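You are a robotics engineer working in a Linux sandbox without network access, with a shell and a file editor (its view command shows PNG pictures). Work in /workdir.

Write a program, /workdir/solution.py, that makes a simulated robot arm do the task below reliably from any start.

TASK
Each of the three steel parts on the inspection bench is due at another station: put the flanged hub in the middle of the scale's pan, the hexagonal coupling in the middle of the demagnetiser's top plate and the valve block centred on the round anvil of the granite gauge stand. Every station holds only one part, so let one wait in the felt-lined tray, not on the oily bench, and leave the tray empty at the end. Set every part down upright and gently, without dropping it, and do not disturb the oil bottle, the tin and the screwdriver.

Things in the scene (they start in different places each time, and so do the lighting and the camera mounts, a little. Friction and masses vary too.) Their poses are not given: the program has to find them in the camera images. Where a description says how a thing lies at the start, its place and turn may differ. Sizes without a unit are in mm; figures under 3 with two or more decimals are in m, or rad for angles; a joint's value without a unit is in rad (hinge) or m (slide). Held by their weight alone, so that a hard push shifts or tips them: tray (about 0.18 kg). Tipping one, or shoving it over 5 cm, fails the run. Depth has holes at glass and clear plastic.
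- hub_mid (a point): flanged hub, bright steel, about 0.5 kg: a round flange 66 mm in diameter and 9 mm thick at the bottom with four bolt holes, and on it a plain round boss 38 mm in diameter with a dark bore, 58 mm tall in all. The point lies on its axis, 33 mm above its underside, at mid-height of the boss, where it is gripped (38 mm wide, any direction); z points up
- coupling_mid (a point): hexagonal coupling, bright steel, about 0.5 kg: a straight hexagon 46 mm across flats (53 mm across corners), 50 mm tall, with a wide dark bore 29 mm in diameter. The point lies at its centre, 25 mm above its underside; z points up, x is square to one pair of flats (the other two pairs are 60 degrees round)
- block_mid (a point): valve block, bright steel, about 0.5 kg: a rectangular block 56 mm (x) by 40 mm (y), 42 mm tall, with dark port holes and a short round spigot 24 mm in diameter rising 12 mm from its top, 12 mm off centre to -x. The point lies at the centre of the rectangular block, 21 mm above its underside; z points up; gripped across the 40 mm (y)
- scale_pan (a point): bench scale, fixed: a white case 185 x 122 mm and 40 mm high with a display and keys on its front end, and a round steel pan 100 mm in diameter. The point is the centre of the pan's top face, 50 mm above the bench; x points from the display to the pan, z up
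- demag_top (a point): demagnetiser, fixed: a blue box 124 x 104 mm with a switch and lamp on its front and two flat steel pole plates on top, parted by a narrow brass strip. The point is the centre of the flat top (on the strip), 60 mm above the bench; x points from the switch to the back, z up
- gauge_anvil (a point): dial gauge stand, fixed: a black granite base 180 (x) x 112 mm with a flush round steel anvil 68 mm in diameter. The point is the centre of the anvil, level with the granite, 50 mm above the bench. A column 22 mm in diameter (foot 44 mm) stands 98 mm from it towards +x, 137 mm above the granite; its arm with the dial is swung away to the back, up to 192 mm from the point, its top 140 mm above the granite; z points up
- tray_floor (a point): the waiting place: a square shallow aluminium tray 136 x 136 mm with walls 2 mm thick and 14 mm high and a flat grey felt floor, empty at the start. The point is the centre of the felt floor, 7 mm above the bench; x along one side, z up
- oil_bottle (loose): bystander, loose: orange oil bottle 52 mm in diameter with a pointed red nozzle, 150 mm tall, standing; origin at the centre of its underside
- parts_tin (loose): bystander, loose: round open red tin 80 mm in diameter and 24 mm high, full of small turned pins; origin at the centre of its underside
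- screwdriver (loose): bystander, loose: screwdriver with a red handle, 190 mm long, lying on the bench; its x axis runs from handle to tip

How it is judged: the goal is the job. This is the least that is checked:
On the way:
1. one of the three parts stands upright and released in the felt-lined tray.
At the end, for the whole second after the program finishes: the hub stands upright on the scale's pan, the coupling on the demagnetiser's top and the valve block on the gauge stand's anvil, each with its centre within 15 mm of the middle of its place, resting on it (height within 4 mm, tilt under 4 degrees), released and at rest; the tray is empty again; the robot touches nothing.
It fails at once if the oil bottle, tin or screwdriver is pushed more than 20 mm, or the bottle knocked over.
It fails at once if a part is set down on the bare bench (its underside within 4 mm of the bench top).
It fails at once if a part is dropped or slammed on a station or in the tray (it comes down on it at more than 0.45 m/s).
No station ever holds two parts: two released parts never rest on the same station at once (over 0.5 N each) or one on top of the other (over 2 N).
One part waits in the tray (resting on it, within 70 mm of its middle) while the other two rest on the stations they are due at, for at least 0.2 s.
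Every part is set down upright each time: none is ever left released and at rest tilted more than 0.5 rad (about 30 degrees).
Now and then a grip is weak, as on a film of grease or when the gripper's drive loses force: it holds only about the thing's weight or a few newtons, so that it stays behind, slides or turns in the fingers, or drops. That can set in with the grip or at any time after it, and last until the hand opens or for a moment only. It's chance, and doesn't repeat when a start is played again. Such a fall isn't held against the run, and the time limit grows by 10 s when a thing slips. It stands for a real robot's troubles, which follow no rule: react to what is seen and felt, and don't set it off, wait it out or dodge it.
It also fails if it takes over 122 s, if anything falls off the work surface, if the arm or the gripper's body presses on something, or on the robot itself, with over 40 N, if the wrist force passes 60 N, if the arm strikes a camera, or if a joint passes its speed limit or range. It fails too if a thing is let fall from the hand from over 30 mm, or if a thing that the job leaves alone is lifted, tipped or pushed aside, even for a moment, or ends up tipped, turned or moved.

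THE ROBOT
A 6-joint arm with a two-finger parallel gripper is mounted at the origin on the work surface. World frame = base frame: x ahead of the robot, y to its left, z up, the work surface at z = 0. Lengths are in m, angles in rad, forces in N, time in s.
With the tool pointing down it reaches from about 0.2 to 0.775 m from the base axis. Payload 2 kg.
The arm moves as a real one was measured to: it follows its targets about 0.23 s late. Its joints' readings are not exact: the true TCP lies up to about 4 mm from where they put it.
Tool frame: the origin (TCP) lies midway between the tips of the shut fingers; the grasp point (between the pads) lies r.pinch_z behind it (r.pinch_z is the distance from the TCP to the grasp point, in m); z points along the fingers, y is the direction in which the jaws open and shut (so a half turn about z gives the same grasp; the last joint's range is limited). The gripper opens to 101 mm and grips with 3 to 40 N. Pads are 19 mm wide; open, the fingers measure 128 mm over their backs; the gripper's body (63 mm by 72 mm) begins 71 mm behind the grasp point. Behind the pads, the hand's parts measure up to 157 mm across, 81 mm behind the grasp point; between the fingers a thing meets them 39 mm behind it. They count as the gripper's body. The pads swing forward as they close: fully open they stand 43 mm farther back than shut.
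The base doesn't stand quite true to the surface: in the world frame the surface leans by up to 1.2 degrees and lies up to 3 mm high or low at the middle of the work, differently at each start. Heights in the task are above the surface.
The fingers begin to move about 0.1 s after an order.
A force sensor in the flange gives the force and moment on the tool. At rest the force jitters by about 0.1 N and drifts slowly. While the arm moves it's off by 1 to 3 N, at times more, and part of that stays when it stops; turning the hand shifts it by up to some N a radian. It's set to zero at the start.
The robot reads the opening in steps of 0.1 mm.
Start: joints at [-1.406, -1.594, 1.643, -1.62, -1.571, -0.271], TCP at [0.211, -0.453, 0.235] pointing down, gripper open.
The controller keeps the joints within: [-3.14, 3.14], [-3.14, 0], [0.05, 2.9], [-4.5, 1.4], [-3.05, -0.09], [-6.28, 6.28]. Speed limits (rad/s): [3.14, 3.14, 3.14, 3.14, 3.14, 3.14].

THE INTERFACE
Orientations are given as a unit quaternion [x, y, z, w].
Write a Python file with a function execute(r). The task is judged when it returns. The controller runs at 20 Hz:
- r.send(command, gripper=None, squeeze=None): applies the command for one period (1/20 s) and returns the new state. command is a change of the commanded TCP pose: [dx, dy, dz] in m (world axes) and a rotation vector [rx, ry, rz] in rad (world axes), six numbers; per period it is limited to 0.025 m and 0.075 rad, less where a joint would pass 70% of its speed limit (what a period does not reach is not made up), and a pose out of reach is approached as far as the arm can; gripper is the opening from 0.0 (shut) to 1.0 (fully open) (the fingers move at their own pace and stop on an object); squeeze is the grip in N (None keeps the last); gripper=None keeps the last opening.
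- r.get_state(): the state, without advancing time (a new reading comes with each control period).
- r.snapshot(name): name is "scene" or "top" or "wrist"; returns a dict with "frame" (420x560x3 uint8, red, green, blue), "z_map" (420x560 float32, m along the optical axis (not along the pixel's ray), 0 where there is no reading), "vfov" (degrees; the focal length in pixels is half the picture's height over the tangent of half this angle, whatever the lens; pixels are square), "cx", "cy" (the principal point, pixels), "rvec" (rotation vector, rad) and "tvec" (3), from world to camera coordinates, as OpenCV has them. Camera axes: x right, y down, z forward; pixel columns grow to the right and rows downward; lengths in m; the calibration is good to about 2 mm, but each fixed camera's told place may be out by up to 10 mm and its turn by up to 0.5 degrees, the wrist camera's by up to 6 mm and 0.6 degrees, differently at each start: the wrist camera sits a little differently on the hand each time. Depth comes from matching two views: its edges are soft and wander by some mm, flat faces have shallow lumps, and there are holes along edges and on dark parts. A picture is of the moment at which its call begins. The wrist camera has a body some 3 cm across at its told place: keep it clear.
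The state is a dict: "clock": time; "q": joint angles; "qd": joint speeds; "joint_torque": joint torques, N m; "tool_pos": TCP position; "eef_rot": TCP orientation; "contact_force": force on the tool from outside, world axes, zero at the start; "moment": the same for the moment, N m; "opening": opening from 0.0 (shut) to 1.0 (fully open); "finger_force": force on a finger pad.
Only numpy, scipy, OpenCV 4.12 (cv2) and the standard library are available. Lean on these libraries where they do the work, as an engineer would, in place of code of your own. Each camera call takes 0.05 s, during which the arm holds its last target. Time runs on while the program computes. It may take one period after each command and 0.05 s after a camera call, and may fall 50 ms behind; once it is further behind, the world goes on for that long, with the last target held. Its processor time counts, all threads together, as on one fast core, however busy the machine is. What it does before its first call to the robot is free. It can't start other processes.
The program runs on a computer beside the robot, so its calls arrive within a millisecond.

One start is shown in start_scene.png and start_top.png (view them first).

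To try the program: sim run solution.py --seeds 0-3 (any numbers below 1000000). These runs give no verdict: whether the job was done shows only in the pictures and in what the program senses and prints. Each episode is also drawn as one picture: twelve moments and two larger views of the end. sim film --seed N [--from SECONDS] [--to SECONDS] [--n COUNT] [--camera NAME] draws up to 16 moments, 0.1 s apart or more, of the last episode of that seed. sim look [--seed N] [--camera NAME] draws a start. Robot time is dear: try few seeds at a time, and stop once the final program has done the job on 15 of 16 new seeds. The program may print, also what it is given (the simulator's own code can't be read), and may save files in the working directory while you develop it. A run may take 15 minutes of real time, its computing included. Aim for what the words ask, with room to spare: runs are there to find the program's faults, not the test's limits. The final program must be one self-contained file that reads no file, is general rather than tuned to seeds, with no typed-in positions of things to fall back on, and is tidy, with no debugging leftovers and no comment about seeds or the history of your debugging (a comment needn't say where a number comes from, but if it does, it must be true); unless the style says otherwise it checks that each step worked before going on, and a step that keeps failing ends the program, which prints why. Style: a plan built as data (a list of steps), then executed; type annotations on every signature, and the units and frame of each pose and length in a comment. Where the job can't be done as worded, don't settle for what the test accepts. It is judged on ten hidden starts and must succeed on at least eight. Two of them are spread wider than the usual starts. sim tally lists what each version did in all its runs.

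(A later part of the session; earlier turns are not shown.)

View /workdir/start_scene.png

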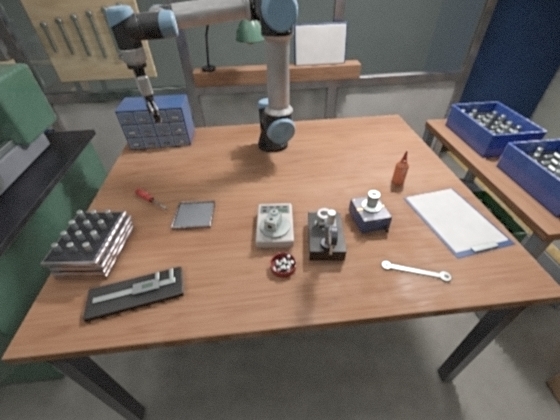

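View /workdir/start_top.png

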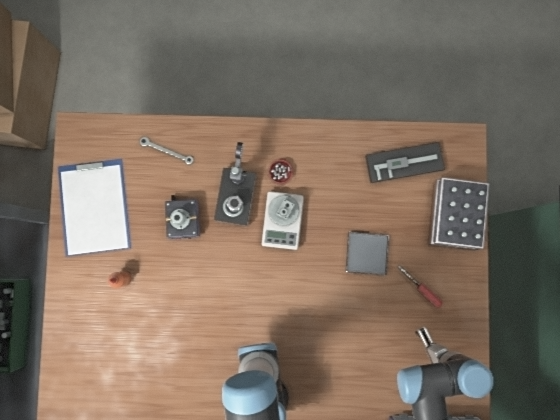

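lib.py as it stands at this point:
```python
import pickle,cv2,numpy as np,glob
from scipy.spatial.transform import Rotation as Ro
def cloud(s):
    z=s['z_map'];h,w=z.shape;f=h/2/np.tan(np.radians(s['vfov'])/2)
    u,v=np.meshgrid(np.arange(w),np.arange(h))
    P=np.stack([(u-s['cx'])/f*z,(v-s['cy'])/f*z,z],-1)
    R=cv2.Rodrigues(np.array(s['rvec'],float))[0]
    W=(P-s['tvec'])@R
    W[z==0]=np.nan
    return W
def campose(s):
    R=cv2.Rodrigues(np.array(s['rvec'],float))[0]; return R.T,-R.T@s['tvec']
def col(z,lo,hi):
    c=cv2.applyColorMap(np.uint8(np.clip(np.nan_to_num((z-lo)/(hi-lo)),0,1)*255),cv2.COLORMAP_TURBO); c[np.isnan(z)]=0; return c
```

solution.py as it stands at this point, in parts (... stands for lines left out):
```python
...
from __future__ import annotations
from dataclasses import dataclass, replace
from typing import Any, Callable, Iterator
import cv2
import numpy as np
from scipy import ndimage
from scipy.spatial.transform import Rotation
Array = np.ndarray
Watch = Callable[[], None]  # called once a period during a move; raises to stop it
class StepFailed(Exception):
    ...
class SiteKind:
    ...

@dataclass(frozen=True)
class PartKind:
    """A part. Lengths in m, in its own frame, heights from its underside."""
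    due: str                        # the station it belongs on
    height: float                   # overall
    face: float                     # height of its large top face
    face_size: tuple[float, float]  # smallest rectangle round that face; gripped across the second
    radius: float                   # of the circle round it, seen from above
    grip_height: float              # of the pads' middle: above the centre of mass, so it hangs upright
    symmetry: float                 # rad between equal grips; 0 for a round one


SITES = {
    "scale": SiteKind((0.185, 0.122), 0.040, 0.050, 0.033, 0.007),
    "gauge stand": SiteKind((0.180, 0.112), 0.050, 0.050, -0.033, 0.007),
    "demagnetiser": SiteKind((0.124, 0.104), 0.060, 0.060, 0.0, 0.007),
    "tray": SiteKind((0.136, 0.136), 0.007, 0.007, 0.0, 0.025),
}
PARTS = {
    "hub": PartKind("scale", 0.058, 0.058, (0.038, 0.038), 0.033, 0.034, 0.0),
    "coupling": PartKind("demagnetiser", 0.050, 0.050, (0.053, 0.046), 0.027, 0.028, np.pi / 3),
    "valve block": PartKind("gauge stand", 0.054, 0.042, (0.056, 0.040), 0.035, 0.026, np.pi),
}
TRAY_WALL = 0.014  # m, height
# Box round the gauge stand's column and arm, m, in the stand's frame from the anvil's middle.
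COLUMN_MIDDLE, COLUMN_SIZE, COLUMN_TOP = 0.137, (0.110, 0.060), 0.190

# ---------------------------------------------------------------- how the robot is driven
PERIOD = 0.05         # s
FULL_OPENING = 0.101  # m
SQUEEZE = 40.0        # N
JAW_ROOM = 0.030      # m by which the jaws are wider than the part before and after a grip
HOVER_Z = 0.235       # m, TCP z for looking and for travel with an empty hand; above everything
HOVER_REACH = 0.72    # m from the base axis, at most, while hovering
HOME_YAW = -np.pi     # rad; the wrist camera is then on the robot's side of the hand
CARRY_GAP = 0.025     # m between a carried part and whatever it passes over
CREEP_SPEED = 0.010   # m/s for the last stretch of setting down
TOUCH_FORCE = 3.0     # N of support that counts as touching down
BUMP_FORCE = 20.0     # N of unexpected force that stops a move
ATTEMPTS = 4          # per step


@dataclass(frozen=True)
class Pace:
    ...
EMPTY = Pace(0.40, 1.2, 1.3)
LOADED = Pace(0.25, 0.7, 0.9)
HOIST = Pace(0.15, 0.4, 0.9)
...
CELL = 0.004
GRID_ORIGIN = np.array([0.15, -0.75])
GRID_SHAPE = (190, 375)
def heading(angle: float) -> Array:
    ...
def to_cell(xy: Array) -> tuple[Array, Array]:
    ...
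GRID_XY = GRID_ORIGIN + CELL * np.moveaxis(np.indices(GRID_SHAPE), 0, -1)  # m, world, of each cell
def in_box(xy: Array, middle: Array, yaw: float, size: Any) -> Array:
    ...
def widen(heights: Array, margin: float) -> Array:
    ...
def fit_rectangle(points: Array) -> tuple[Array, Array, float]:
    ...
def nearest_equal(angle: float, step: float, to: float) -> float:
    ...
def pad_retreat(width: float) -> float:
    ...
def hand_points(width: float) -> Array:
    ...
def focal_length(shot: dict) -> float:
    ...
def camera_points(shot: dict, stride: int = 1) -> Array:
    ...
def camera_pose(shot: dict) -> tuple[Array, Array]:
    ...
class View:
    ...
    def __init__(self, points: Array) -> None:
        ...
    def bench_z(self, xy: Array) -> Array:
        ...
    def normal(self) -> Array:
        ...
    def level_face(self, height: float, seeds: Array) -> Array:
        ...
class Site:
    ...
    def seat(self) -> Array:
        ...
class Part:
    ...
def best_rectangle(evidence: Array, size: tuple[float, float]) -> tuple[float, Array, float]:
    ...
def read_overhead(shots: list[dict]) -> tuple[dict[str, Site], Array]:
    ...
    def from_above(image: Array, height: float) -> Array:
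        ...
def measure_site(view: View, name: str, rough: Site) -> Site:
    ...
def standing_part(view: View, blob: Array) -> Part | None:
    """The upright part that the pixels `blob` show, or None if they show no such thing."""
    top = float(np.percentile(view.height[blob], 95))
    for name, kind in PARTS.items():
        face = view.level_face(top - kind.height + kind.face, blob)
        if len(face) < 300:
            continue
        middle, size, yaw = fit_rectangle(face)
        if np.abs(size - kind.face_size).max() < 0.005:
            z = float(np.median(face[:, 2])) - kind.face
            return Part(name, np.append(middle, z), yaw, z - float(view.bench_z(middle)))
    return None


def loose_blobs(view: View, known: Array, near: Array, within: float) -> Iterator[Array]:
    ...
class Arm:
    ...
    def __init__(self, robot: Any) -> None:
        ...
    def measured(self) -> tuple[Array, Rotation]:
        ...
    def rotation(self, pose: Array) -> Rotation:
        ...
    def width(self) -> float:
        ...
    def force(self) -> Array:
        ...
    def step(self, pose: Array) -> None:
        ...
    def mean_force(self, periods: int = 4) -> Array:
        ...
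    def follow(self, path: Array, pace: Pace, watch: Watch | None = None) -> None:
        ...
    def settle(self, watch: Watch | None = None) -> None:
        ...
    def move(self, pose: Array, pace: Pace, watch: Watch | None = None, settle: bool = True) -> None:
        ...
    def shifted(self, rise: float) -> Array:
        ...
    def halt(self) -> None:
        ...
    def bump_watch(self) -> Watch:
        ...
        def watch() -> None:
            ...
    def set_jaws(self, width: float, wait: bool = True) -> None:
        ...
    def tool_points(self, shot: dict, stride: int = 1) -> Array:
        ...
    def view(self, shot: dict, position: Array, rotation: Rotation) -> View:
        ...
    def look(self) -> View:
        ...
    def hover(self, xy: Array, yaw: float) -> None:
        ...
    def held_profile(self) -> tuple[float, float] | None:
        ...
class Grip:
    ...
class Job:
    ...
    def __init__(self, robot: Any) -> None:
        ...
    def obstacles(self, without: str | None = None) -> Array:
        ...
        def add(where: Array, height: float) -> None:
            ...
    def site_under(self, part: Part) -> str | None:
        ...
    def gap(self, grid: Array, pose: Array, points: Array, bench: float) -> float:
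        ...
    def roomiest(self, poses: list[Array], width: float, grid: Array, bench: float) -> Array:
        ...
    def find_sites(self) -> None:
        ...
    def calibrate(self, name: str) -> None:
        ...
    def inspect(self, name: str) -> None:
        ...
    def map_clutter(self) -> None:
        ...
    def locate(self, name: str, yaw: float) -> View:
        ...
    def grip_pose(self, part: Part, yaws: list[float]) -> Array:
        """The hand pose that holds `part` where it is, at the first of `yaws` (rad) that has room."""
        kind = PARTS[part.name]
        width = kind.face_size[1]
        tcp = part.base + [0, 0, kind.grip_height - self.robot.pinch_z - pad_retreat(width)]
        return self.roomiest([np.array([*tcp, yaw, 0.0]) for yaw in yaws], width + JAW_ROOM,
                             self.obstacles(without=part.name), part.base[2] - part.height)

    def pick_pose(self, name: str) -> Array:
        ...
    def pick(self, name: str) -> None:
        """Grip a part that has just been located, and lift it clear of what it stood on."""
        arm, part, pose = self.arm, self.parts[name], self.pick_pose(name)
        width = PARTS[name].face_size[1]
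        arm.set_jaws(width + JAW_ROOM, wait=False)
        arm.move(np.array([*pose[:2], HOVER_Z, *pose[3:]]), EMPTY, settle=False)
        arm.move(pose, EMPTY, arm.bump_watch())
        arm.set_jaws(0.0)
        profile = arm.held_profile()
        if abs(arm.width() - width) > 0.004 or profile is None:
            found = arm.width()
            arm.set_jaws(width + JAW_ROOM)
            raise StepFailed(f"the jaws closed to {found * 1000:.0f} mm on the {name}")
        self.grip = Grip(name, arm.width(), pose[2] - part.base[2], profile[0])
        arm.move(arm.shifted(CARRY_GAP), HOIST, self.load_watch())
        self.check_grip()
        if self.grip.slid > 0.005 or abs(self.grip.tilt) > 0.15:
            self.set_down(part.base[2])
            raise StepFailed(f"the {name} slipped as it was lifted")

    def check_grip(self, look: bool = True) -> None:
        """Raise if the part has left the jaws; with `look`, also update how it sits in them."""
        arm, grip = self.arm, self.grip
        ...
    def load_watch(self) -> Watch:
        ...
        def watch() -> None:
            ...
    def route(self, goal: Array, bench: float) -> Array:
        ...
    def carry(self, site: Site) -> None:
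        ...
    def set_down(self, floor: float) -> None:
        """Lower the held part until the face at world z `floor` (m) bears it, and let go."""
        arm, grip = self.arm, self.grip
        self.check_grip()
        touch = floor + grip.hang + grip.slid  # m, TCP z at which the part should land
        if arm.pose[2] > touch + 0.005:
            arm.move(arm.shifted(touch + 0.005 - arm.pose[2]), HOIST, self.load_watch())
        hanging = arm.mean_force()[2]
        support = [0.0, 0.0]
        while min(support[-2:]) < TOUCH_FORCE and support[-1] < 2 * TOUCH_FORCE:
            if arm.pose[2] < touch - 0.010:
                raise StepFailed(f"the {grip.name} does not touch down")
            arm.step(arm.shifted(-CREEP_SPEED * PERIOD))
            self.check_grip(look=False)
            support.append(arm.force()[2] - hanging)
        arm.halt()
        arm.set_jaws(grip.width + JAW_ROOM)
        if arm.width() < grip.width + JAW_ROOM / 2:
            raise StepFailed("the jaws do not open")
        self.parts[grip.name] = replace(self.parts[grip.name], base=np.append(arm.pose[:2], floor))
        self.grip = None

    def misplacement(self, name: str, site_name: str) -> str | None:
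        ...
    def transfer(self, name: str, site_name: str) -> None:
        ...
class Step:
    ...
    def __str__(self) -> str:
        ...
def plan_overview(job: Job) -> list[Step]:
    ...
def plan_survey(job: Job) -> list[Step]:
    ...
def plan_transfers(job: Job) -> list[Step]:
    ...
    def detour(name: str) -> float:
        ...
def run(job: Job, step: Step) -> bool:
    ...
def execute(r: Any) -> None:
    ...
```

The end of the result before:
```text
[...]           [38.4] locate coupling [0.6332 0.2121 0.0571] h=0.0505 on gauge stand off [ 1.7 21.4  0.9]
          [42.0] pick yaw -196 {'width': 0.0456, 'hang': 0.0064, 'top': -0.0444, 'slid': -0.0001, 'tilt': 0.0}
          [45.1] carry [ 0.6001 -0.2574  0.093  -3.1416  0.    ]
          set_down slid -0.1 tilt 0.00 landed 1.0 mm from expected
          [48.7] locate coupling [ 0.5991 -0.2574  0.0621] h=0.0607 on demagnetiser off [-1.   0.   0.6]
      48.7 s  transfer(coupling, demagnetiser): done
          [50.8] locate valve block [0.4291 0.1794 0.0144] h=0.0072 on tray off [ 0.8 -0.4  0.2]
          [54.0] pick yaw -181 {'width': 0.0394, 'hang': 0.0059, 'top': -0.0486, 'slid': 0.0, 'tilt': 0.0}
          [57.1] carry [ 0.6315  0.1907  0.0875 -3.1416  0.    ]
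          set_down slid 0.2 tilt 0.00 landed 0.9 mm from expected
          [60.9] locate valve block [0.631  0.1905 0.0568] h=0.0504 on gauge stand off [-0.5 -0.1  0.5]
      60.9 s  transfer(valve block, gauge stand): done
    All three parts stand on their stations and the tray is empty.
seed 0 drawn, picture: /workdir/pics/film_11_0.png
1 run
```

```bash
cd /workdir; cat > off2.py <<'E'
from lib import *
import solution as S,sys
np.set_printoptions(precision=2,suppress=True,linewidth=200)
L,shots=pickle.load(open(sys.argv[1],'rb'))
ims=[];held=[]
for n,s,st in shots:
    if n!='wrist' or st['clock']<1: continue
    if st['tool_pos'][2]<.22: held.append(s['frame'][...,::-1][130:400,140:420]); continue
    R,o=S.camera_pose(s);W=S.camera_points(s)@R.T+o;W[W[...,2]>st['tool_pos'][2]-.01]=np.nan;v=S.View(W)
    b=(np.linalg.norm(W[...,:2]-st['tool_pos'][:2],axis=-1)<.085)&(v.height>.08)&(v.height<.135)
    if b.sum()<400: continue
    top=np.percentile(v.height[b],95);out=[]
    for d in (0,.012):
        f=v.level_face(top-d,b)
        if len(f)>100: out.append((len(f),S.fit_rectangle(f)[1]*1000))
    print(round(st['clock'],1),round(top,4),out)
    f=v.level_face(top-(.012 if top<.11 and top>.102 else 0),b);im=np.zeros((280,280,3),np.uint8);q=np.int32((f[:,:2]-f[:,:2].mean(0))*4000+140).clip(0,279);im[q[:,0],q[:,1]]=255;ims.append(im)
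while len(ims)%6: ims.append(ims[0]*0)
while len(held)%6: held.append(held[0]*0)
cv2.imwrite('m.png',np.vstack([np.hstack(ims[i:i+6]) for i in range(0,len(ims),6)]+[np.hstack(held[i:i+6]) for i in range(0,len(held),6)]))
for st,c,k in L:
    if 17<st['clock']<19.5 or 22<st['clock']<24: print('%.2f z%.1f'%(st['clock'],st['tool_pos'][2]*1000),st['contact_force'],'%.1f %.1f'%(st['opening']*101,st['finger_force']),k)
E
python3 off2.py data/r_17340_3967.pkl
```

View /workdir/m.png

View /workdir/pics/film_11_0.png

```text
2.6 0.1195 [(1258, array([34.25, 33.83]))]
5.9 0.1195 [(1215, array([34.99, 33.17]))]
8.0 0.1195 [(1273, array([34.74, 33.01]))]
9.5 0.1047 [(448, array([22.23, 21.02])), (1479, array([55.85, 38.25]))]
12.6 0.1274 []
13.1 0.1272 []
14.9 0.1046 [(475, array([22.01, 20.15])), (1720, array([55.52, 38.88]))]
27.3 0.1194 [(1227, array([35.53, 32.97]))]
27.4 0.1194 [(1239, array([35.06, 32.49]))]
27.5 0.1193 [(1256, array([34.77, 33.41]))]
36.4 0.1095 [(1177, array([35.57, 32.35]))]
36.5 0.1095 [(1157, array([34.06, 33.16]))]
38.3 0.1018 [(1953, array([47.85, 44.33]))]
38.4 0.1018 [(1945, array([48.55, 42.46]))]
48.7 0.1117 [(2055, array([48.93, 42.51]))]
60.8 0.1274 []
17.04 z62.8 [ 3.85 -5.05  0.93] 70.0 0.0 {}
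17.09 z61.9 [ 4.26 -4.56  0.89] 70.0 0.0 {}
17.14 z61.3 [ 4.3  -3.99  0.63] 70.0 0.0 {}
17.19 z60.9 [ 4.16 -4.59  0.41] 70.0 0.0 {}
17.24 z60.6 [ 4.22 -4.49  0.4 ] 70.0 0.0 {}
17.29 z60.5 [ 3.99 -4.93  0.31] 70.0 0.0 {'gripper': 0.0, 'squeeze': 40.0}
17.34 z60.4 [ 4.21 -4.58  0.22] 70.0 0.0 {}
17.39 z60.3 [ 4.43 -4.9   0.09] 64.9 0.0 {}
17.44 z60.3 [ 4.09 -4.79 -0.15] 58.6 0.0 {}
17.49 z60.2 [ 4.11 -4.82 -0.02] 52.3 0.0 {}
17.54 z60.2 [ 4.2  -4.79  0.39] 45.8 0.0 {}
17.59 z60.2 [ 3.53 -6.18 16.75] 39.8 13.1 {}
17.64 z60.5 [ 3.72 -5.11  4.22] 39.4 37.6 {}
17.69 z60.5 [ 3.51 -4.9   4.09] 39.4 37.6 {}
17.74 z60.5 [ 3.22 -4.98  4.42] 39.4 37.6 {}
17.79 z60.5 [ 3.32 -4.91  4.15] 39.4 37.6 {}
17.89 z60.5 [ 3.27 -4.68  4.43] 39.4 37.6 {}
17.94 z60.5 [ 4.09 -5.29  2.53] 39.4 37.6 {}
17.99 z60.5 [ 4.59 -4.83 -2.29] 39.4 37.7 {}
18.04 z60.7 [ 3.89 -4.44 -5.4 ] 39.4 38.3 {}
18.09 z61.6 [ 3.53 -4.63 -5.14] 39.4 38.4 {}
18.14 z63.2 [ 3.26 -4.7  -5.48] 39.4 38.4 {}
18.19 z65.7 [ 3.22 -5.57 -6.16] 39.4 38.4 {}
18.24 z68.7 [ 3.02 -5.48 -6.33] 39.4 38.3 {}
18.29 z71.9 [ 4.83 -4.72 -5.06] 39.4 38.3 {}
18.34 z75.0 [ 3.97 -4.81 -4.61] 39.4 38.3 {}
18.39 z77.7 [ 4.27 -4.32 -4.15] 39.4 38.3 {}
18.44 z79.9 [ 3.61 -4.08 -4.7 ] 39.4 38.3 {}
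18.49 z81.5 [ 4.22 -4.43 -4.89] 39.4 38.3 {}
18.54 z82.6 [ 3.93 -4.4  -4.55] 39.4 38.3 {}
18.59 z83.3 [ 3.78 -4.2  -4.63] 39.4 38.3 {}
18.64 z83.8 [ 3.64 -4.28 -5.08] 39.4 38.3 {}
18.69 z84.2 [ 3.86 -4.34 -5.4 ] 39.4 38.3 {}
18.74 z84.4 [ 3.89 -4.52 -5.14] 39.4 38.3 {}
18.79 z84.5 [ 4.15 -4.48 -5.35] 39.4 38.3 {}
18.84 z84.6 [ 3.73 -4.27 -5.76] 39.4 38.3 {}
18.94 z84.7 [ 4.23 -4.74 -5.24] 39.4 38.3 {}
18.99 z84.8 [ 4.04 -4.74 -5.63] 39.4 38.3 {}
19.04 z85.0 [ 3.87 -4.65 -5.77] 39.4 38.3 {}
19.09 z85.4 [ 3.97 -4.89 -5.89] 39.4 38.3 {}
19.14 z86.0 [ 3.79 -4.7  -5.41] 39.4 38.3 {}
19.19 z86.5 [ 3.72 -4.29 -5.23] 39.4 38.3 {}
19.24 z86.9 [ 3.52 -4.43 -5.17] 39.4 38.3 {}
19.29 z87.2 [ 3.64 -5.34 -5.58] 39.4 38.3 {}
19.34 z87.4 [ 3.9  -5.78 -6.47] 39.4 38.3 {}
19.39 z87.5 [ 4.07 -5.6  -5.74] 39.4 38.3 {}
19.44 z87.6 [ 3.83 -5.22 -5.61] 39.4 38.3 {}
19.49 z87.7 [ 4.76 -6.38 -5.19] 39.4 38.3 {}
22.04 z30.4 [ 2.96 -7.72 -4.76] 39.4 38.4 {}
22.09 z28.6 [ 3.27 -8.03 -4.59] 39.4 38.4 {}
22.14 z27.2 [ 3.61 -7.59 -5.14] 39.4 38.4 {}
22.19 z26.3 [ 3.35 -7.48 -5.26] 39.4 38.4 {}
22.24 z25.7 [ 2.89 -7.62 -4.83] 39.4 38.4 {}
22.29 z25.4 [ 3.07 -7.78 -5.07] 39.4 38.3 {}
22.34 z25.1 [ 3.46 -7.44 -4.96] 39.4 38.3 {}
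22.39 z24.9 [ 3.07 -7.72 -4.94] 39.4 38.3 {}
22.44 z24.8 [ 3.27 -7.46 -4.9 ] 39.4 38.3 {}
22.49 z24.8 [ 3.2  -7.57 -4.91] 39.4 38.3 {}
22.54 z24.7 [ 3.38 -7.91 -4.83] 39.4 38.3 {}
22.59 z24.7 [ 3.22 -7.61 -4.32] 39.4 38.3 {}
22.64 z24.5 [ 2.97 -7.76 -4.7 ] 39.4 38.3 {}
22.69 z24.3 [ 3.09 -7.75 -4.57] 39.4 38.3 {}
22.74 z24.0 [ 3.2  -7.83 -4.4 ] 39.4 38.3 {}
22.79 z23.6 [ 3.32 -7.63 -4.98] 39.4 38.3 {}
22.84 z23.2 [ 3.63 -7.41 -4.86] 39.4 38.3 {}
22.89 z22.8 [ 3.58 -7.05 -4.55] 39.4 38.3 {}
22.94 z22.3 [ 3.06 -7.25 -4.48] 39.4 38.3 {}
22.99 z21.8 [ 2.86 -7.47 -4.79] 39.4 38.3 {}
23.04 z21.3 [ 3.21 -7.95 -4.47] 39.4 38.3 {}
23.09 z20.8 [ 3.15 -7.99 -4.64] 39.4 38.3 {}
23.14 z20.5 [ 0.38 -8.16  6.6 ] 39.4 39.5 {}
23.19 z20.4 [-2.46 -8.86 14.72] 39.4 40.3 {}
23.24 z20.4 [-2.77 -9.   16.66] 39.4 40.6 {}
23.29 z20.4 [-0.05 -8.16 11.24] 39.4 40.2 {}
23.34 z20.4 [ 2.62 -7.93  6.06] 39.4 39.7 {}
23.39 z20.5 [ 4.15 -7.39  2.56] 39.4 39.3 {'gripper': 0.6870991474147414, 'squeeze': 40.0}
23.44 z20.5 [ 4.42 -7.09  1.38] 39.4 39.1 {}
23.49 z20.4 [ 3.19 -7.18  0.39] 44.5 0.0 {}
23.54 z20.3 [ 2.93 -7.48  0.68] 50.8 0.0 {}
23.59 z20.4 [ 3.33 -7.76  0.66] 57.1 0.0 {}
23.64 z20.4 [ 2.93 -7.85  0.58] 63.6 0.0 {}
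23.69 z20.4 [ 2.84 -7.98  0.45] 68.9 0.0 {}
23.74 z20.4 [ 3.16 -7.77  0.13] 69.3 0.0 {}
23.79 z20.4 [ 2.87 -7.76  0.29] 69.3 0.0 {}
23.84 z20.4 [ 3.07 -7.8   0.48] 69.3 0.0 {}
23.89 z20.4 [ 3.15 -7.75  0.02] 69.3 0.0 {}
23.94 z20.5 [ 3.42 -7.66  0.51] 69.3 0.0 {}
23.99 z20.5 [ 2.98 -7.84  0.08] 69.3 0.0 {}
/workdir/off2.py:17: RuntimeWarning: Mean of empty slice.
  f=v.level_face(top-(.012 if top<.11 and top>.102 else 0),b);im=np.zeros((280,280,3),np.uint8);q=np.int32((f[:,:2]-f[:,:2].mean(0))*4000+140).clip(0,279);im[q[:,0],q[:,1]]=255;ims.append(im)
numpy/_core/_methods.py:136: RuntimeWarning: invalid value encountered in divide
  ret = um.true_divide(
```

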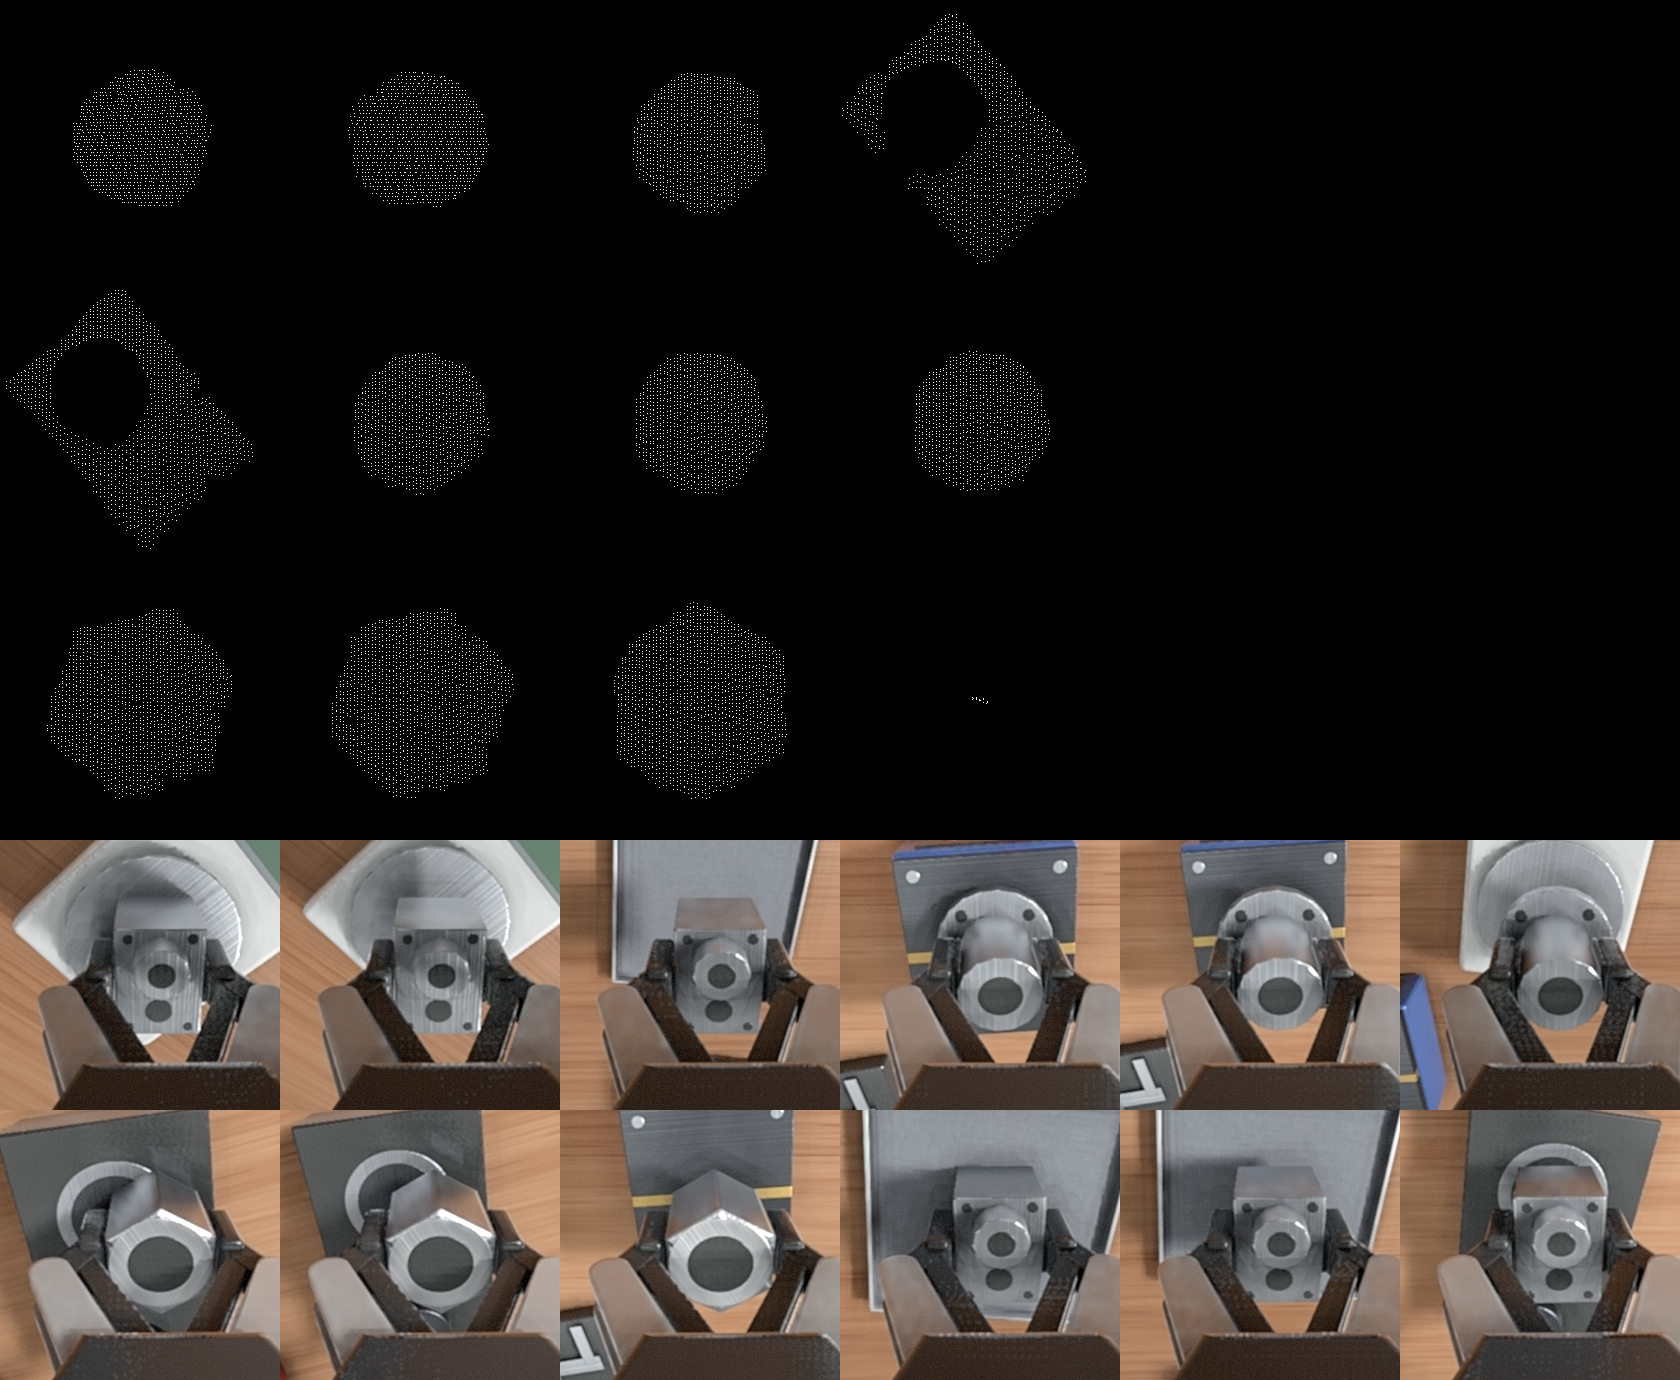

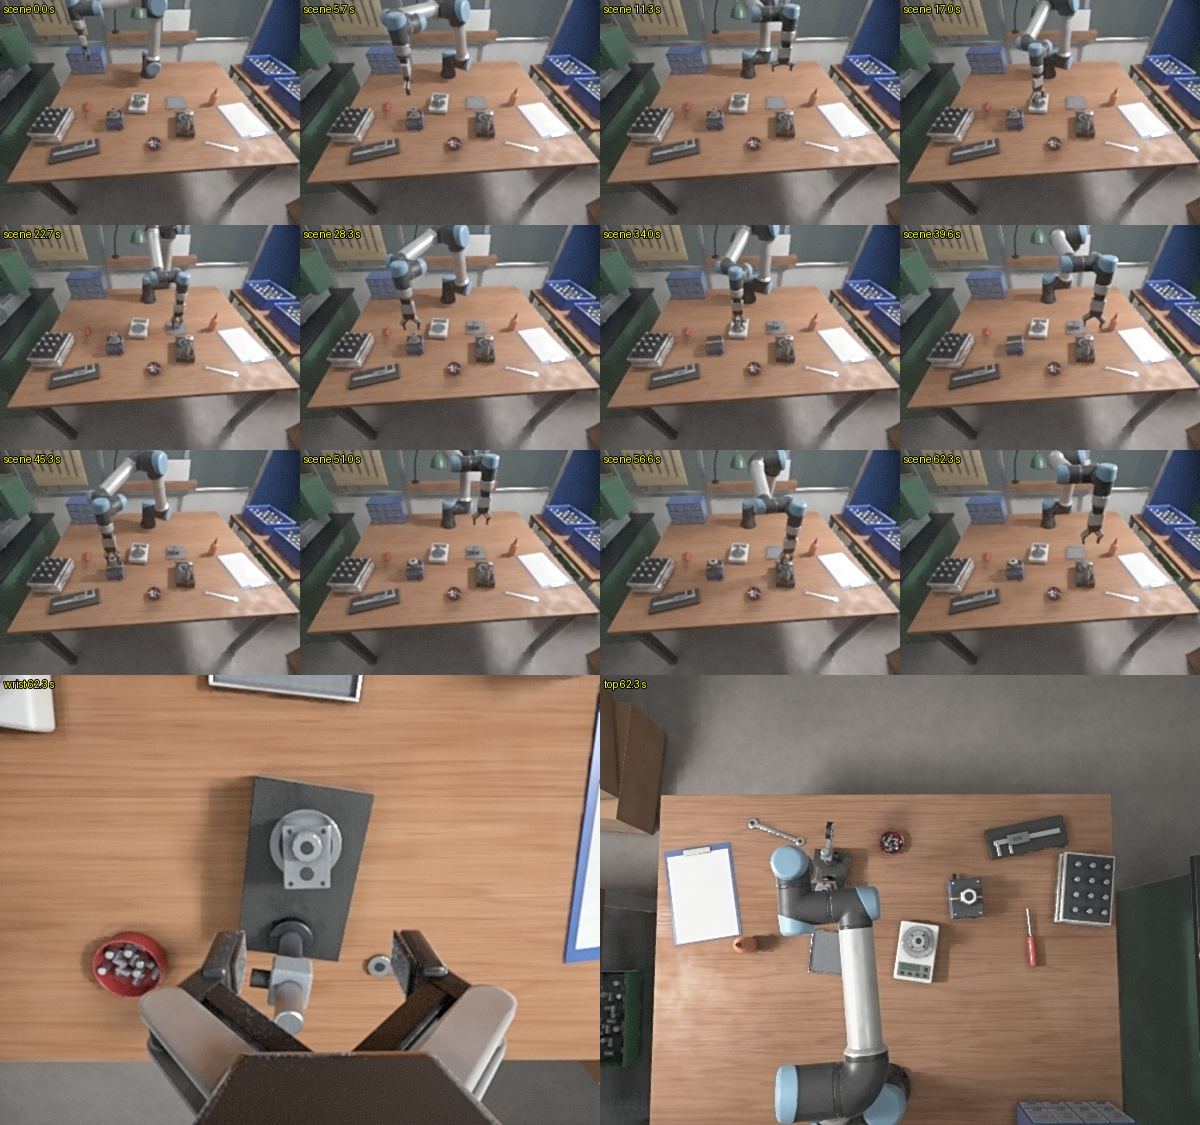

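```bash
cd /workdir; python3 - <<'E'
s=open('solution.py').read()
def rep(a,b):
    global s
    assert s.count(a)==1,a
    s=s.replace(a,b)
rep("""    face_size: tuple[float, float]  # smallest rectangle round that face; gripped across the second
""","""    face_size: tuple[float, float]  # smallest rectangle round that face in a depth picture, chamfers lost
    width: float                    # where it is gripped, along its y
""")
rep("(0.038, 0.038), 0.033","(0.035, 0.033), 0.038, 0.033")
rep("(0.053, 0.046), 0.027","(0.049, 0.043), 0.046, 0.027")
rep("(0.056, 0.040), 0.035","(0.056, 0.039), 0.040, 0.035")
rep("width = kind.face_size[1]","width = kind.width")
rep("width = PARTS[name].face_size[1]","width = PARTS[name].width")
rep("""        if np.abs(size - kind.face_size).max() < 0.005:
""","""        if np.abs(size - kind.face_size).max() < 0.006:
            if name == "coupling":  # the sixth moment points at a hexagon's corners
                yaw = np.angle(np.sum(((face[:, :2] - face[:, :2].mean(0)) @ [1, 1j])**6)) / 6
""")
rep("CREEP_SPEED = 0.010   # m/s for the last stretch of setting down\n","""FEEL_FROM = 0.018     # m above a seat from which a part is lowered by feel
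FEEL_SPEED = 0.015    # m/s; halved for the last millimetres
""")
rep("""        self.check_grip()
        touch = floor + grip.hang + grip.slid  # m, TCP z at which the part should land
        if arm.pose[2] > touch + 0.005:
            arm.move(arm.shifted(touch + 0.005 - arm.pose[2]), HOIST, self.load_watch())
        hanging = arm.mean_force()[2]
""","""        self.check_grip()
        above = arm.pose[2] - (floor + grip.hang + grip.slid)
        if above > FEEL_FROM:
            arm.move(arm.shifted(FEEL_FROM - above), HOIST, self.load_watch())
            self.check_grip()
        touch = floor + grip.hang + grip.slid  # m, TCP z at which the part should land
        hanging = arm.mean_force()[2]
""")
rep("arm.step(arm.shifted(-CREEP_SPEED * PERIOD))","arm.step(arm.shifted(-FEEL_SPEED * PERIOD * (1.0 if arm.pose[2] > touch + 0.003 else 0.5)))")
open('solution.py','w').write(s)
E
cat solution.py rec_tail.py > dev.py; sim run dev.py --seeds 1-6 | grep -v -e 'inspect.*done' -e map_clutter -e find_sites -e 'calibrate(.*done'
```

```text
seed 1: ran (65.71 s, 0.36 s of it while the program computed)
  peaks (forces smoothed over 0.04 s; joint_speed as a share of its limit): {'wrist_N': 10.68, 'joint_speed': 0.45}
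  printed:
    /workdir/data/r_17569_6253.pkl
          [5.2] calibrate [ 0.0864 -0.004  -0.1734] lean [-0.0035  0.0153  0.    ]
          [13.9] locate hub [0.5944 0.1306 0.0616] h=0.0600 on demagnetiser off [-6.7 -0.5  0.1]
          [17.1] pick yaw -180 {'width': 0.0369, 'hang': 0.0143, 'top': -0.0437, 'slid': 0.0001, 'tilt': 0.0}
          [19.4] carry [ 0.42    0.4021  0.1042 -3.1416  0.    ]
          set_down slid 0.1 tilt 0.00 landed 0.2 mm from expected
          [24.5] locate hub [0.42   0.4018 0.0112] h=0.0068 on tray off [ 0.  -0.3 -0.1]
      24.5 s  transfer(hub, tray): done
          [26.8] locate coupling [ 0.5854 -0.1096  0.0523] h=0.0502 on gauge stand off [-9.   5.6  0.9]
          [30.3] pick yaw -169 {'width': 0.0454, 'hang': 0.0064, 'top': -0.0436, 'slid': 0.0001, 'tilt': 0.0}
          [32.5] carry [ 0.6011  0.1311  0.0934 -3.1416  0.    ]
          set_down slid 0.1 tilt 0.00 landed 0.5 mm from expected
          [36.9] locate coupling [0.6011 0.1311 0.0617] h=0.0602 on demagnetiser off [0.  0.  0.1]
      36.9 s  transfer(coupling, demagnetiser): done
          [38.9] locate valve block [ 0.3931 -0.2677  0.056 ] h=0.0500 on scale off [ 1.6 -3.  -0.8]
          [42.3] pick yaw -185 {'width': 0.0394, 'hang': 0.0059, 'top': -0.0473, 'slid': -0.0004, 'tilt': 0.0}
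          [44.6] carry [ 0.5944 -0.1152  0.0869 -3.1416  0.    ]
          set_down slid 0.1 tilt -0.03 landed 0.9 mm from expected
          [49.1] locate valve block [ 0.5943 -0.1156  0.0518] h=0.0499 on gauge stand off [-0.1 -0.5  0.4]
      49.1 s  transfer(valve block, gauge stand): done
          [51.7] locate hub [0.4194 0.4017 0.0113] h=0.0069 on tray off [-0.6 -0.4 -0. ]
          [54.8] pick yaw -180 {'width': 0.0369, 'hang': 0.0143, 'top': -0.0435, 'slid': -0.0001, 'tilt': 0.0}
          [59.7] carry [ 0.3915 -0.2648  0.0966 -3.1416  0.    ]
          set_down slid -0.1 tilt 0.00 landed -0.4 mm from expected
          [64.3] locate hub [ 0.3919 -0.2642  0.056 ] h=0.0500 on scale off [ 0.3  0.5 -0.9]
      64.3 s  transfer(hub, scale): done
    All three parts stand on their stations and the tray is empty.
seed 2: ran (64.88 s, 0.43 s of it while the program computed)
  peaks (forces smoothed over 0.04 s; joint_speed as a share of its limit): {'wrist_N': 9.57, 'joint_speed': 0.49}
  printed:
    /workdir/data/r_17568_6252.pkl
          [6.0] calibrate [ 0.0887 -0.0081 -0.1734] lean [ 0.0125 -0.006   0.    ]
          [14.0] locate valve block [ 0.5239 -0.0663  0.0498] h=0.0499 on scale off [-1.8  2.5 -0.1]
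          [17.9] pick yaw -148 {'width': 0.0394, 'hang': 0.0059, 'top': -0.0474, 'slid': -0.0003, 'tilt': 0.0}
          [19.8] carry [ 0.5084 -0.2616  0.0807 -3.1416  0.    ]
          set_down slid 0.1 tilt -0.03 landed -0.0 mm from expected
          [24.9] locate valve block [ 0.5096 -0.2621  0.004 ] h=0.0070 on tray off [ 1.2 -0.5  0.1]
      24.9 s  transfer(valve block, tray): done
          [26.7] locate hub [0.5435 0.0945 0.062 ] h=0.0600 on demagnetiser off [-3.4 -5.5 -0.1]
          [29.8] pick yaw -180 {'width': 0.0369, 'hang': 0.0143, 'top': -0.0437, 'slid': 0.0002, 'tilt': 0.0}
          [31.5] carry [ 0.5257 -0.0687  0.1014 -3.1416  0.    ]
          set_down slid 0.1 tilt 0.00 landed 0.2 mm from expected
          [36.1] locate hub [ 0.5259 -0.0693  0.0498] h=0.0499 on scale off [ 0.2 -0.6 -0.1]
      36.1 s  transfer(hub, scale): done
          [37.9] locate coupling [0.5838 0.2761 0.0547] h=0.0502 on gauge stand off [ -0.6 -19.    0.1]
          [41.6] pick yaw -163 {'width': 0.0454, 'hang': 0.0064, 'top': -0.0437, 'slid': -0.0, 'tilt': 0.0}
          [43.4] carry [ 0.5469  0.1     0.0938 -3.1416  0.    ]
          set_down slid 0.0 tilt 0.00 landed 0.5 mm from expected
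          [47.8] locate coupling [0.547  0.1    0.0624] h=0.0603 on demagnetiser off [0.1 0.  0.3]
      47.8 s  transfer(coupling, demagnetiser): done
          [49.6] locate valve block [ 0.5089 -0.2621  0.004 ] h=0.0070 on tray off [ 0.6 -0.5  0.1]
          [53.1] pick yaw -181 {'width': 0.0394, 'hang': 0.0059, 'top': -0.0472, 'slid': 0.0001, 'tilt': -0.0349}
          [58.8] carry [ 0.5844  0.2951  0.0959 -3.1416  0.    ]
          set_down slid 0.1 tilt -0.03 landed 0.5 mm from expected
          [63.5] locate valve block [0.5847 0.2939 0.0546] h=0.0501 on gauge stand off [ 0.3 -1.2  0.1]
      63.5 s  transfer(valve block, gauge stand): done
    All three parts stand on their stations and the tray is empty.
seed 3: ran (65.76 s, 0.41 s of it while the program computed)
  peaks (forces smoothed over 0.04 s; joint_speed as a share of its limit): {'wrist_N': 10.84, 'joint_speed': 0.44}
  printed:
    /workdir/data/r_17568_6251.pkl
          [5.5] calibrate [ 0.0832 -0.008  -0.1734] lean [ 0.0035 -0.0215  0.    ]
          [13.9] locate hub [0.535  0.0011 0.0592] h=0.0603 on demagnetiser off [ 1.  -3.4  0.3]
          [16.9] pick yaw -180 {'width': 0.0369, 'hang': 0.0143, 'top': -0.0443, 'slid': 0.0001, 'tilt': 0.0}
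          [19.4] carry [ 0.5816 -0.2966  0.0985 -3.1416  0.    ]
          set_down slid 0.1 tilt 0.00 landed 0.7 mm from expected
          [24.5] locate hub [ 0.5819 -0.2971  0.0048] h=0.0071 on tray off [ 0.3 -0.6  0.2]
      24.5 s  transfer(hub, tray): done
          [27.3] locate coupling [0.4109 0.3005 0.0488] h=0.0506 on gauge stand off [14.7 11.   0.2]
          [31.0] pick yaw -160 {'width': 0.0456, 'hang': 0.0064, 'top': -0.0442, 'slid': 0.0, 'tilt': 0.0}
          [34.0] carry [ 0.5341  0.0044  0.0909 -3.1416  0.    ]
          set_down slid 0.1 tilt 0.00 landed 0.9 mm from expected
          [38.3] locate coupling [0.5345 0.0051 0.0595] h=0.0606 on demagnetiser off [0.4 0.7 0.5]
      38.3 s  transfer(coupling, demagnetiser): done
          [39.8] locate valve block [ 0.4012 -0.1913  0.0457] h=0.0501 on scale off [-7.6 -4.5  0.5]
          [43.7] pick yaw -213 {'width': 0.0394, 'hang': 0.0059, 'top': -0.0486, 'slid': 0.0005, 'tilt': -0.0349}
          [46.7] carry [ 0.3962  0.2895  0.0807 -3.1416  0.    ]
          set_down slid 0.4 tilt -0.03 landed -0.5 mm from expected
          [51.3] locate valve block [0.3963 0.2899 0.0481] h=0.0501 on gauge stand off [ 0.   0.4 -0.5]
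      51.3 s  transfer(valve block, gauge stand): done
          [53.7] locate hub [ 0.5819 -0.2972  0.0048] h=0.0071 on tray off [ 0.3 -0.6  0.1]
          [57.3] pick yaw -180 {'width': 0.0369, 'hang': 0.0143, 'top': -0.0444, 'slid': -0.0, 'tilt': 0.0}
          [59.9] carry [ 0.4087 -0.1867  0.0852 -3.1416  0.    ]
          set_down slid -0.1 tilt 0.00 landed 1.0 mm from expected
          [64.4] locate hub [ 0.4085 -0.1867  0.046 ] h=0.0503 on scale off [-0.2  0.1  0.8]
      64.4 s  transfer(hub, scale): done
    All three parts stand on their stations and the tray is empty.
seed 4: ran (66.89 s, 0.39 s of it while the program computed)
  peaks (forces smoothed over 0.04 s; joint_speed as a share of its limit): {'wrist_N': 10.62, 'joint_speed': 0.44}
  printed:
    /workdir/data/r_17568_6254.pkl
          [5.3] calibrate [ 0.083  -0.008  -0.1734] lean [-0.0063  0.0103  0.    ]
          [13.4] locate hub [0.5195 0.1674 0.0599] h=0.0597 on demagnetiser off [-5.4  1.5 -0.3]
          [16.4] pick yaw -180 {'width': 0.0369, 'hang': 0.0143, 'top': -0.0434, 'slid': -0.0, 'tilt': 0.0}
          [18.7] carry [ 0.4752 -0.1408  0.1018 -3.1416  0.    ]
          set_down slid -0.1 tilt 0.00 landed -0.2 mm from expected
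          [23.9] locate hub [ 0.4762 -0.1402  0.0088] h=0.0068 on tray off [ 1.   0.6 -0.3]
      23.9 s  transfer(hub, tray): done
          [26.1] locate coupling [0.5995 0.3545 0.0481] h=0.0489 on gauge stand off [-3.9 17.8 -0.6]
          [29.5] pick yaw -177 {'width': 0.0454, 'hang': 0.0064, 'top': -0.0435, 'slid': 0.0001, 'tilt': 0.0}
          [31.6] carry [ 0.5248  0.1658  0.0919 -3.1416  0.    ]
          set_down slid -0.0 tilt 0.00 landed 0.2 mm from expected
          [36.0] locate coupling [0.5249 0.1664 0.0601] h=0.0600 on demagnetiser off [ 0.   0.6 -0.1]
      36.0 s  transfer(coupling, demagnetiser): done
          [38.4] locate valve block [ 0.4855 -0.4103  0.0522] h=0.0498 on scale off [ 0.7  7.4 -0.8]
          [43.0] pick yaw -105 {'width': 0.0394, 'hang': 0.0059, 'top': -0.0473, 'slid': 0.0001, 'tilt': -0.0349}
          [47.5] carry [ 0.6034  0.3366  0.0898 -3.1416  0.    ]
          set_down slid 0.1 tilt -0.03 landed -0.5 mm from expected
          [52.4] locate valve block [0.6041 0.3367 0.0479] h=0.0487 on gauge stand off [ 0.7  0.1 -0.8]
      52.4 s  transfer(valve block, gauge stand): done
          [54.8] locate hub [ 0.4763 -0.1412  0.0088] h=0.0068 on tray off [ 1.1 -0.4 -0.3]
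          [57.9] pick yaw -180 {'width': 0.0369, 'hang': 0.0143, 'top': -0.0433, 'slid': 0.0001, 'tilt': 0.0}
          [61.0] carry [ 0.4848 -0.4177  0.0928 -3.1416  0.    ]
          set_down slid 0.2 tilt 0.00 landed -0.3 mm from expected
          [65.5] locate hub [ 0.4841 -0.4179  0.0521] h=0.0497 on scale off [-0.7 -0.1 -0.8]
      65.5 s  transfer(hub, scale): done
    All three parts stand on their stations and the tray is empty.
seed 5: ran (75.24 s, 0.49 s of it while the program computed)
  peaks (forces smoothed over 0.04 s; joint_speed as a share of its limit): {'wrist_N': 9.47, 'joint_speed': 0.41}
  printed:
    /workdir/data/r_17793_12223.pkl
          [5.7] calibrate [ 0.0805 -0.0091 -0.1734] lean [ 0.0147 -0.0017  0.    ]
          [13.3] locate valve block [0.4062 0.3856 0.0555] h=0.0495 on scale off [-2.8  4.3 -0.6]
          [17.7] pick yaw -235 {'width': 0.0394, 'hang': 0.0059, 'top': -0.0476, 'slid': 0.0001, 'tilt': 0.0}
          [19.6] carry [ 0.4484  0.1963  0.0864 -3.1416  0.    ]
          set_down slid 0.0 tilt 0.00 landed -0.5 mm from expected
          [24.9] locate valve block [0.448  0.1968 0.0098] h=0.0068 on tray off [-0.4  0.5 -0.2]
      24.9 s  transfer(valve block, tray): done
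          [27.2] locate hub [ 0.5835 -0.22    0.0548] h=0.0595 on demagnetiser off [ 1.4 -8.1 -0.6]
          [30.3] pick yaw -180 {'width': 0.0369, 'hang': 0.0143, 'top': -0.0432, 'slid': 0.0001, 'tilt': 0.0}
          [34.1] carry [ 0.409   0.3813  0.1068 -3.1416  0.    ]
          set_down slid 0.0 tilt 0.00 landed -0.3 mm from expected
          [38.9] locate hub [0.4086 0.3807 0.0554] h=0.0495 on scale off [-0.4 -0.6 -0.7]
      38.9 s  transfer(hub, scale): done
          [41.6] locate coupling [ 0.5469 -0.3827  0.0423] h=0.0499 on gauge stand off [ 18.9 -10.5  -0.2]
          [45.4] pick yaw -161 {'width': 0.0454, 'hang': 0.0064, 'top': -0.0433, 'slid': 0.0002, 'tilt': 0.0}
          [48.1] carry [ 0.5821 -0.2119  0.1248 -3.1416  0.    ]
          set_down slid 0.1 tilt 0.00 landed 0.1 mm from expected
          [53.1] locate coupling [ 0.5823 -0.2129  0.0553] h=0.0599 on demagnetiser off [ 0.2 -1.  -0.2]
      53.1 s  transfer(coupling, demagnetiser): done
          [55.1] locate valve block [0.4476 0.1964 0.0097] h=0.0067 on tray off [-0.8  0.1 -0.3]
          set_down slid 24.0 tilt 0.00 landed 0.6 mm from expected
      59.5 s  transfer(valve block, gauge stand), attempt 1: the valve block slipped as it was lifted
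          [60.9] locate valve block [0.4473 0.1964 0.0098] h=0.0068 on tray off [-1.1  0.1 -0.2]
          [64.2] pick yaw -181 {'width': 0.0394, 'hang': 0.0059, 'top': -0.0472, 'slid': 0.0001, 'tilt': 0.0}
          [69.3] carry [ 0.528  -0.3722  0.0741 -3.1416  0.    ]
          set_down slid 0.2 tilt 0.00 landed 0.3 mm from expected
          [73.8] locate valve block [ 0.5287 -0.3726  0.0423] h=0.0497 on gauge stand off [ 0.7 -0.4 -0.2]
      73.8 s  transfer(valve block, gauge stand): done
    All three parts stand on their stations and the tray is empty.
seed 6: ran (70.18 s, 0.47 s of it while the program computed)
  peaks (forces smoothed over 0.04 s; joint_speed as a share of its limit): {'wrist_N': 13.32, 'joint_speed': 0.5}
  printed:
    /workdir/data/r_17797_12229.pkl
          [5.8] calibrate [ 0.084  -0.0102 -0.1734] lean [ 0.0013  0.012  -0.    ]
          [15.1] locate hub [ 0.5533 -0.2222  0.0664] h=0.0603 on demagnetiser off [ 5.  -1.8  0.2]
          [18.1] pick yaw -180 {'width': 0.0369, 'hang': 0.0143, 'top': -0.0444, 'slid': 0.0, 'tilt': 0.0}
          [19.9] carry [ 0.4645 -0.4178  0.1064 -3.1416  0.    ]
          set_down slid 0.1 tilt 0.00 landed 0.5 mm from expected
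          [25.0] locate hub [ 0.465  -0.4181  0.0136] h=0.0070 on tray off [ 0.5 -0.3 -0. ]
      25.0 s  transfer(hub, tray): done
          [27.9] locate coupling [0.3977 0.3927 0.0611] h=0.0505 on gauge stand off [-17.6  10.3   1.2]
          [31.8] pick yaw -205 {'width': 0.0454, 'hang': 0.0064, 'top': -0.0443, 'slid': 0.0001, 'tilt': 0.0}
          [36.6] carry [ 0.5483 -0.2204  0.0999 -3.1416  0.    ]
          set_down slid 0.1 tilt 0.00 landed 0.9 mm from expected
          [41.0] locate coupling [ 0.5487 -0.2207  0.0667] h=0.0605 on demagnetiser off [ 0.5 -0.3  0.5]
      41.0 s  transfer(coupling, demagnetiser): done
          [43.1] locate valve block [0.4401 0.1162 0.0596] h=0.0501 on scale off [-6.5  5.2 -0.5]
          [46.9] pick yaw -204 {'width': 0.0394, 'hang': 0.0059, 'top': -0.0486, 'slid': -0.0, 'tilt': 0.0}
          [49.3] carry [ 0.4153  0.3824  0.0911 -3.1416  0.    ]
          set_down slid -0.0 tilt 0.00 landed 1.0 mm from expected
          [53.7] locate valve block [0.4151 0.3824 0.0605] h=0.0501 on gauge stand off [-0.2  0.   0.6]
      53.7 s  transfer(valve block, gauge stand): done
          [56.9] locate hub [ 0.4653 -0.4192  0.0137] h=0.0071 on tray off [ 0.8 -1.4  0.1]
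          [60.0] pick yaw -180 {'width': 0.0369, 'hang': 0.0143, 'top': -0.0444, 'slid': -0.0, 'tilt': 0.0}
          [64.3] carry [ 0.4466  0.111   0.0998 -3.1416  0.    ]
          set_down slid -0.1 tilt 0.00 landed -0.1 mm from expected
          [68.8] locate hub [0.4453 0.1103 0.0596] h=0.0503 on scale off [-1.3 -0.7 -0.5]
      68.8 s  transfer(hub, scale): done
    All three parts stand on their stations and the tray is empty.
seed 1 drawn, picture: /workdir/pics/film_17_1.png
seed 2 drawn, picture: /workdir/pics/film_17_2.png
seed 3 drawn, picture: /workdir/pics/film_17_3.png
seed 4 drawn, picture: /workdir/pics/film_17_4.png
seed 5 drawn, picture: /workdir/pics/film_17_5.png
seed 6 drawn, picture: /workdir/pics/film_17_6.png
6 run
```

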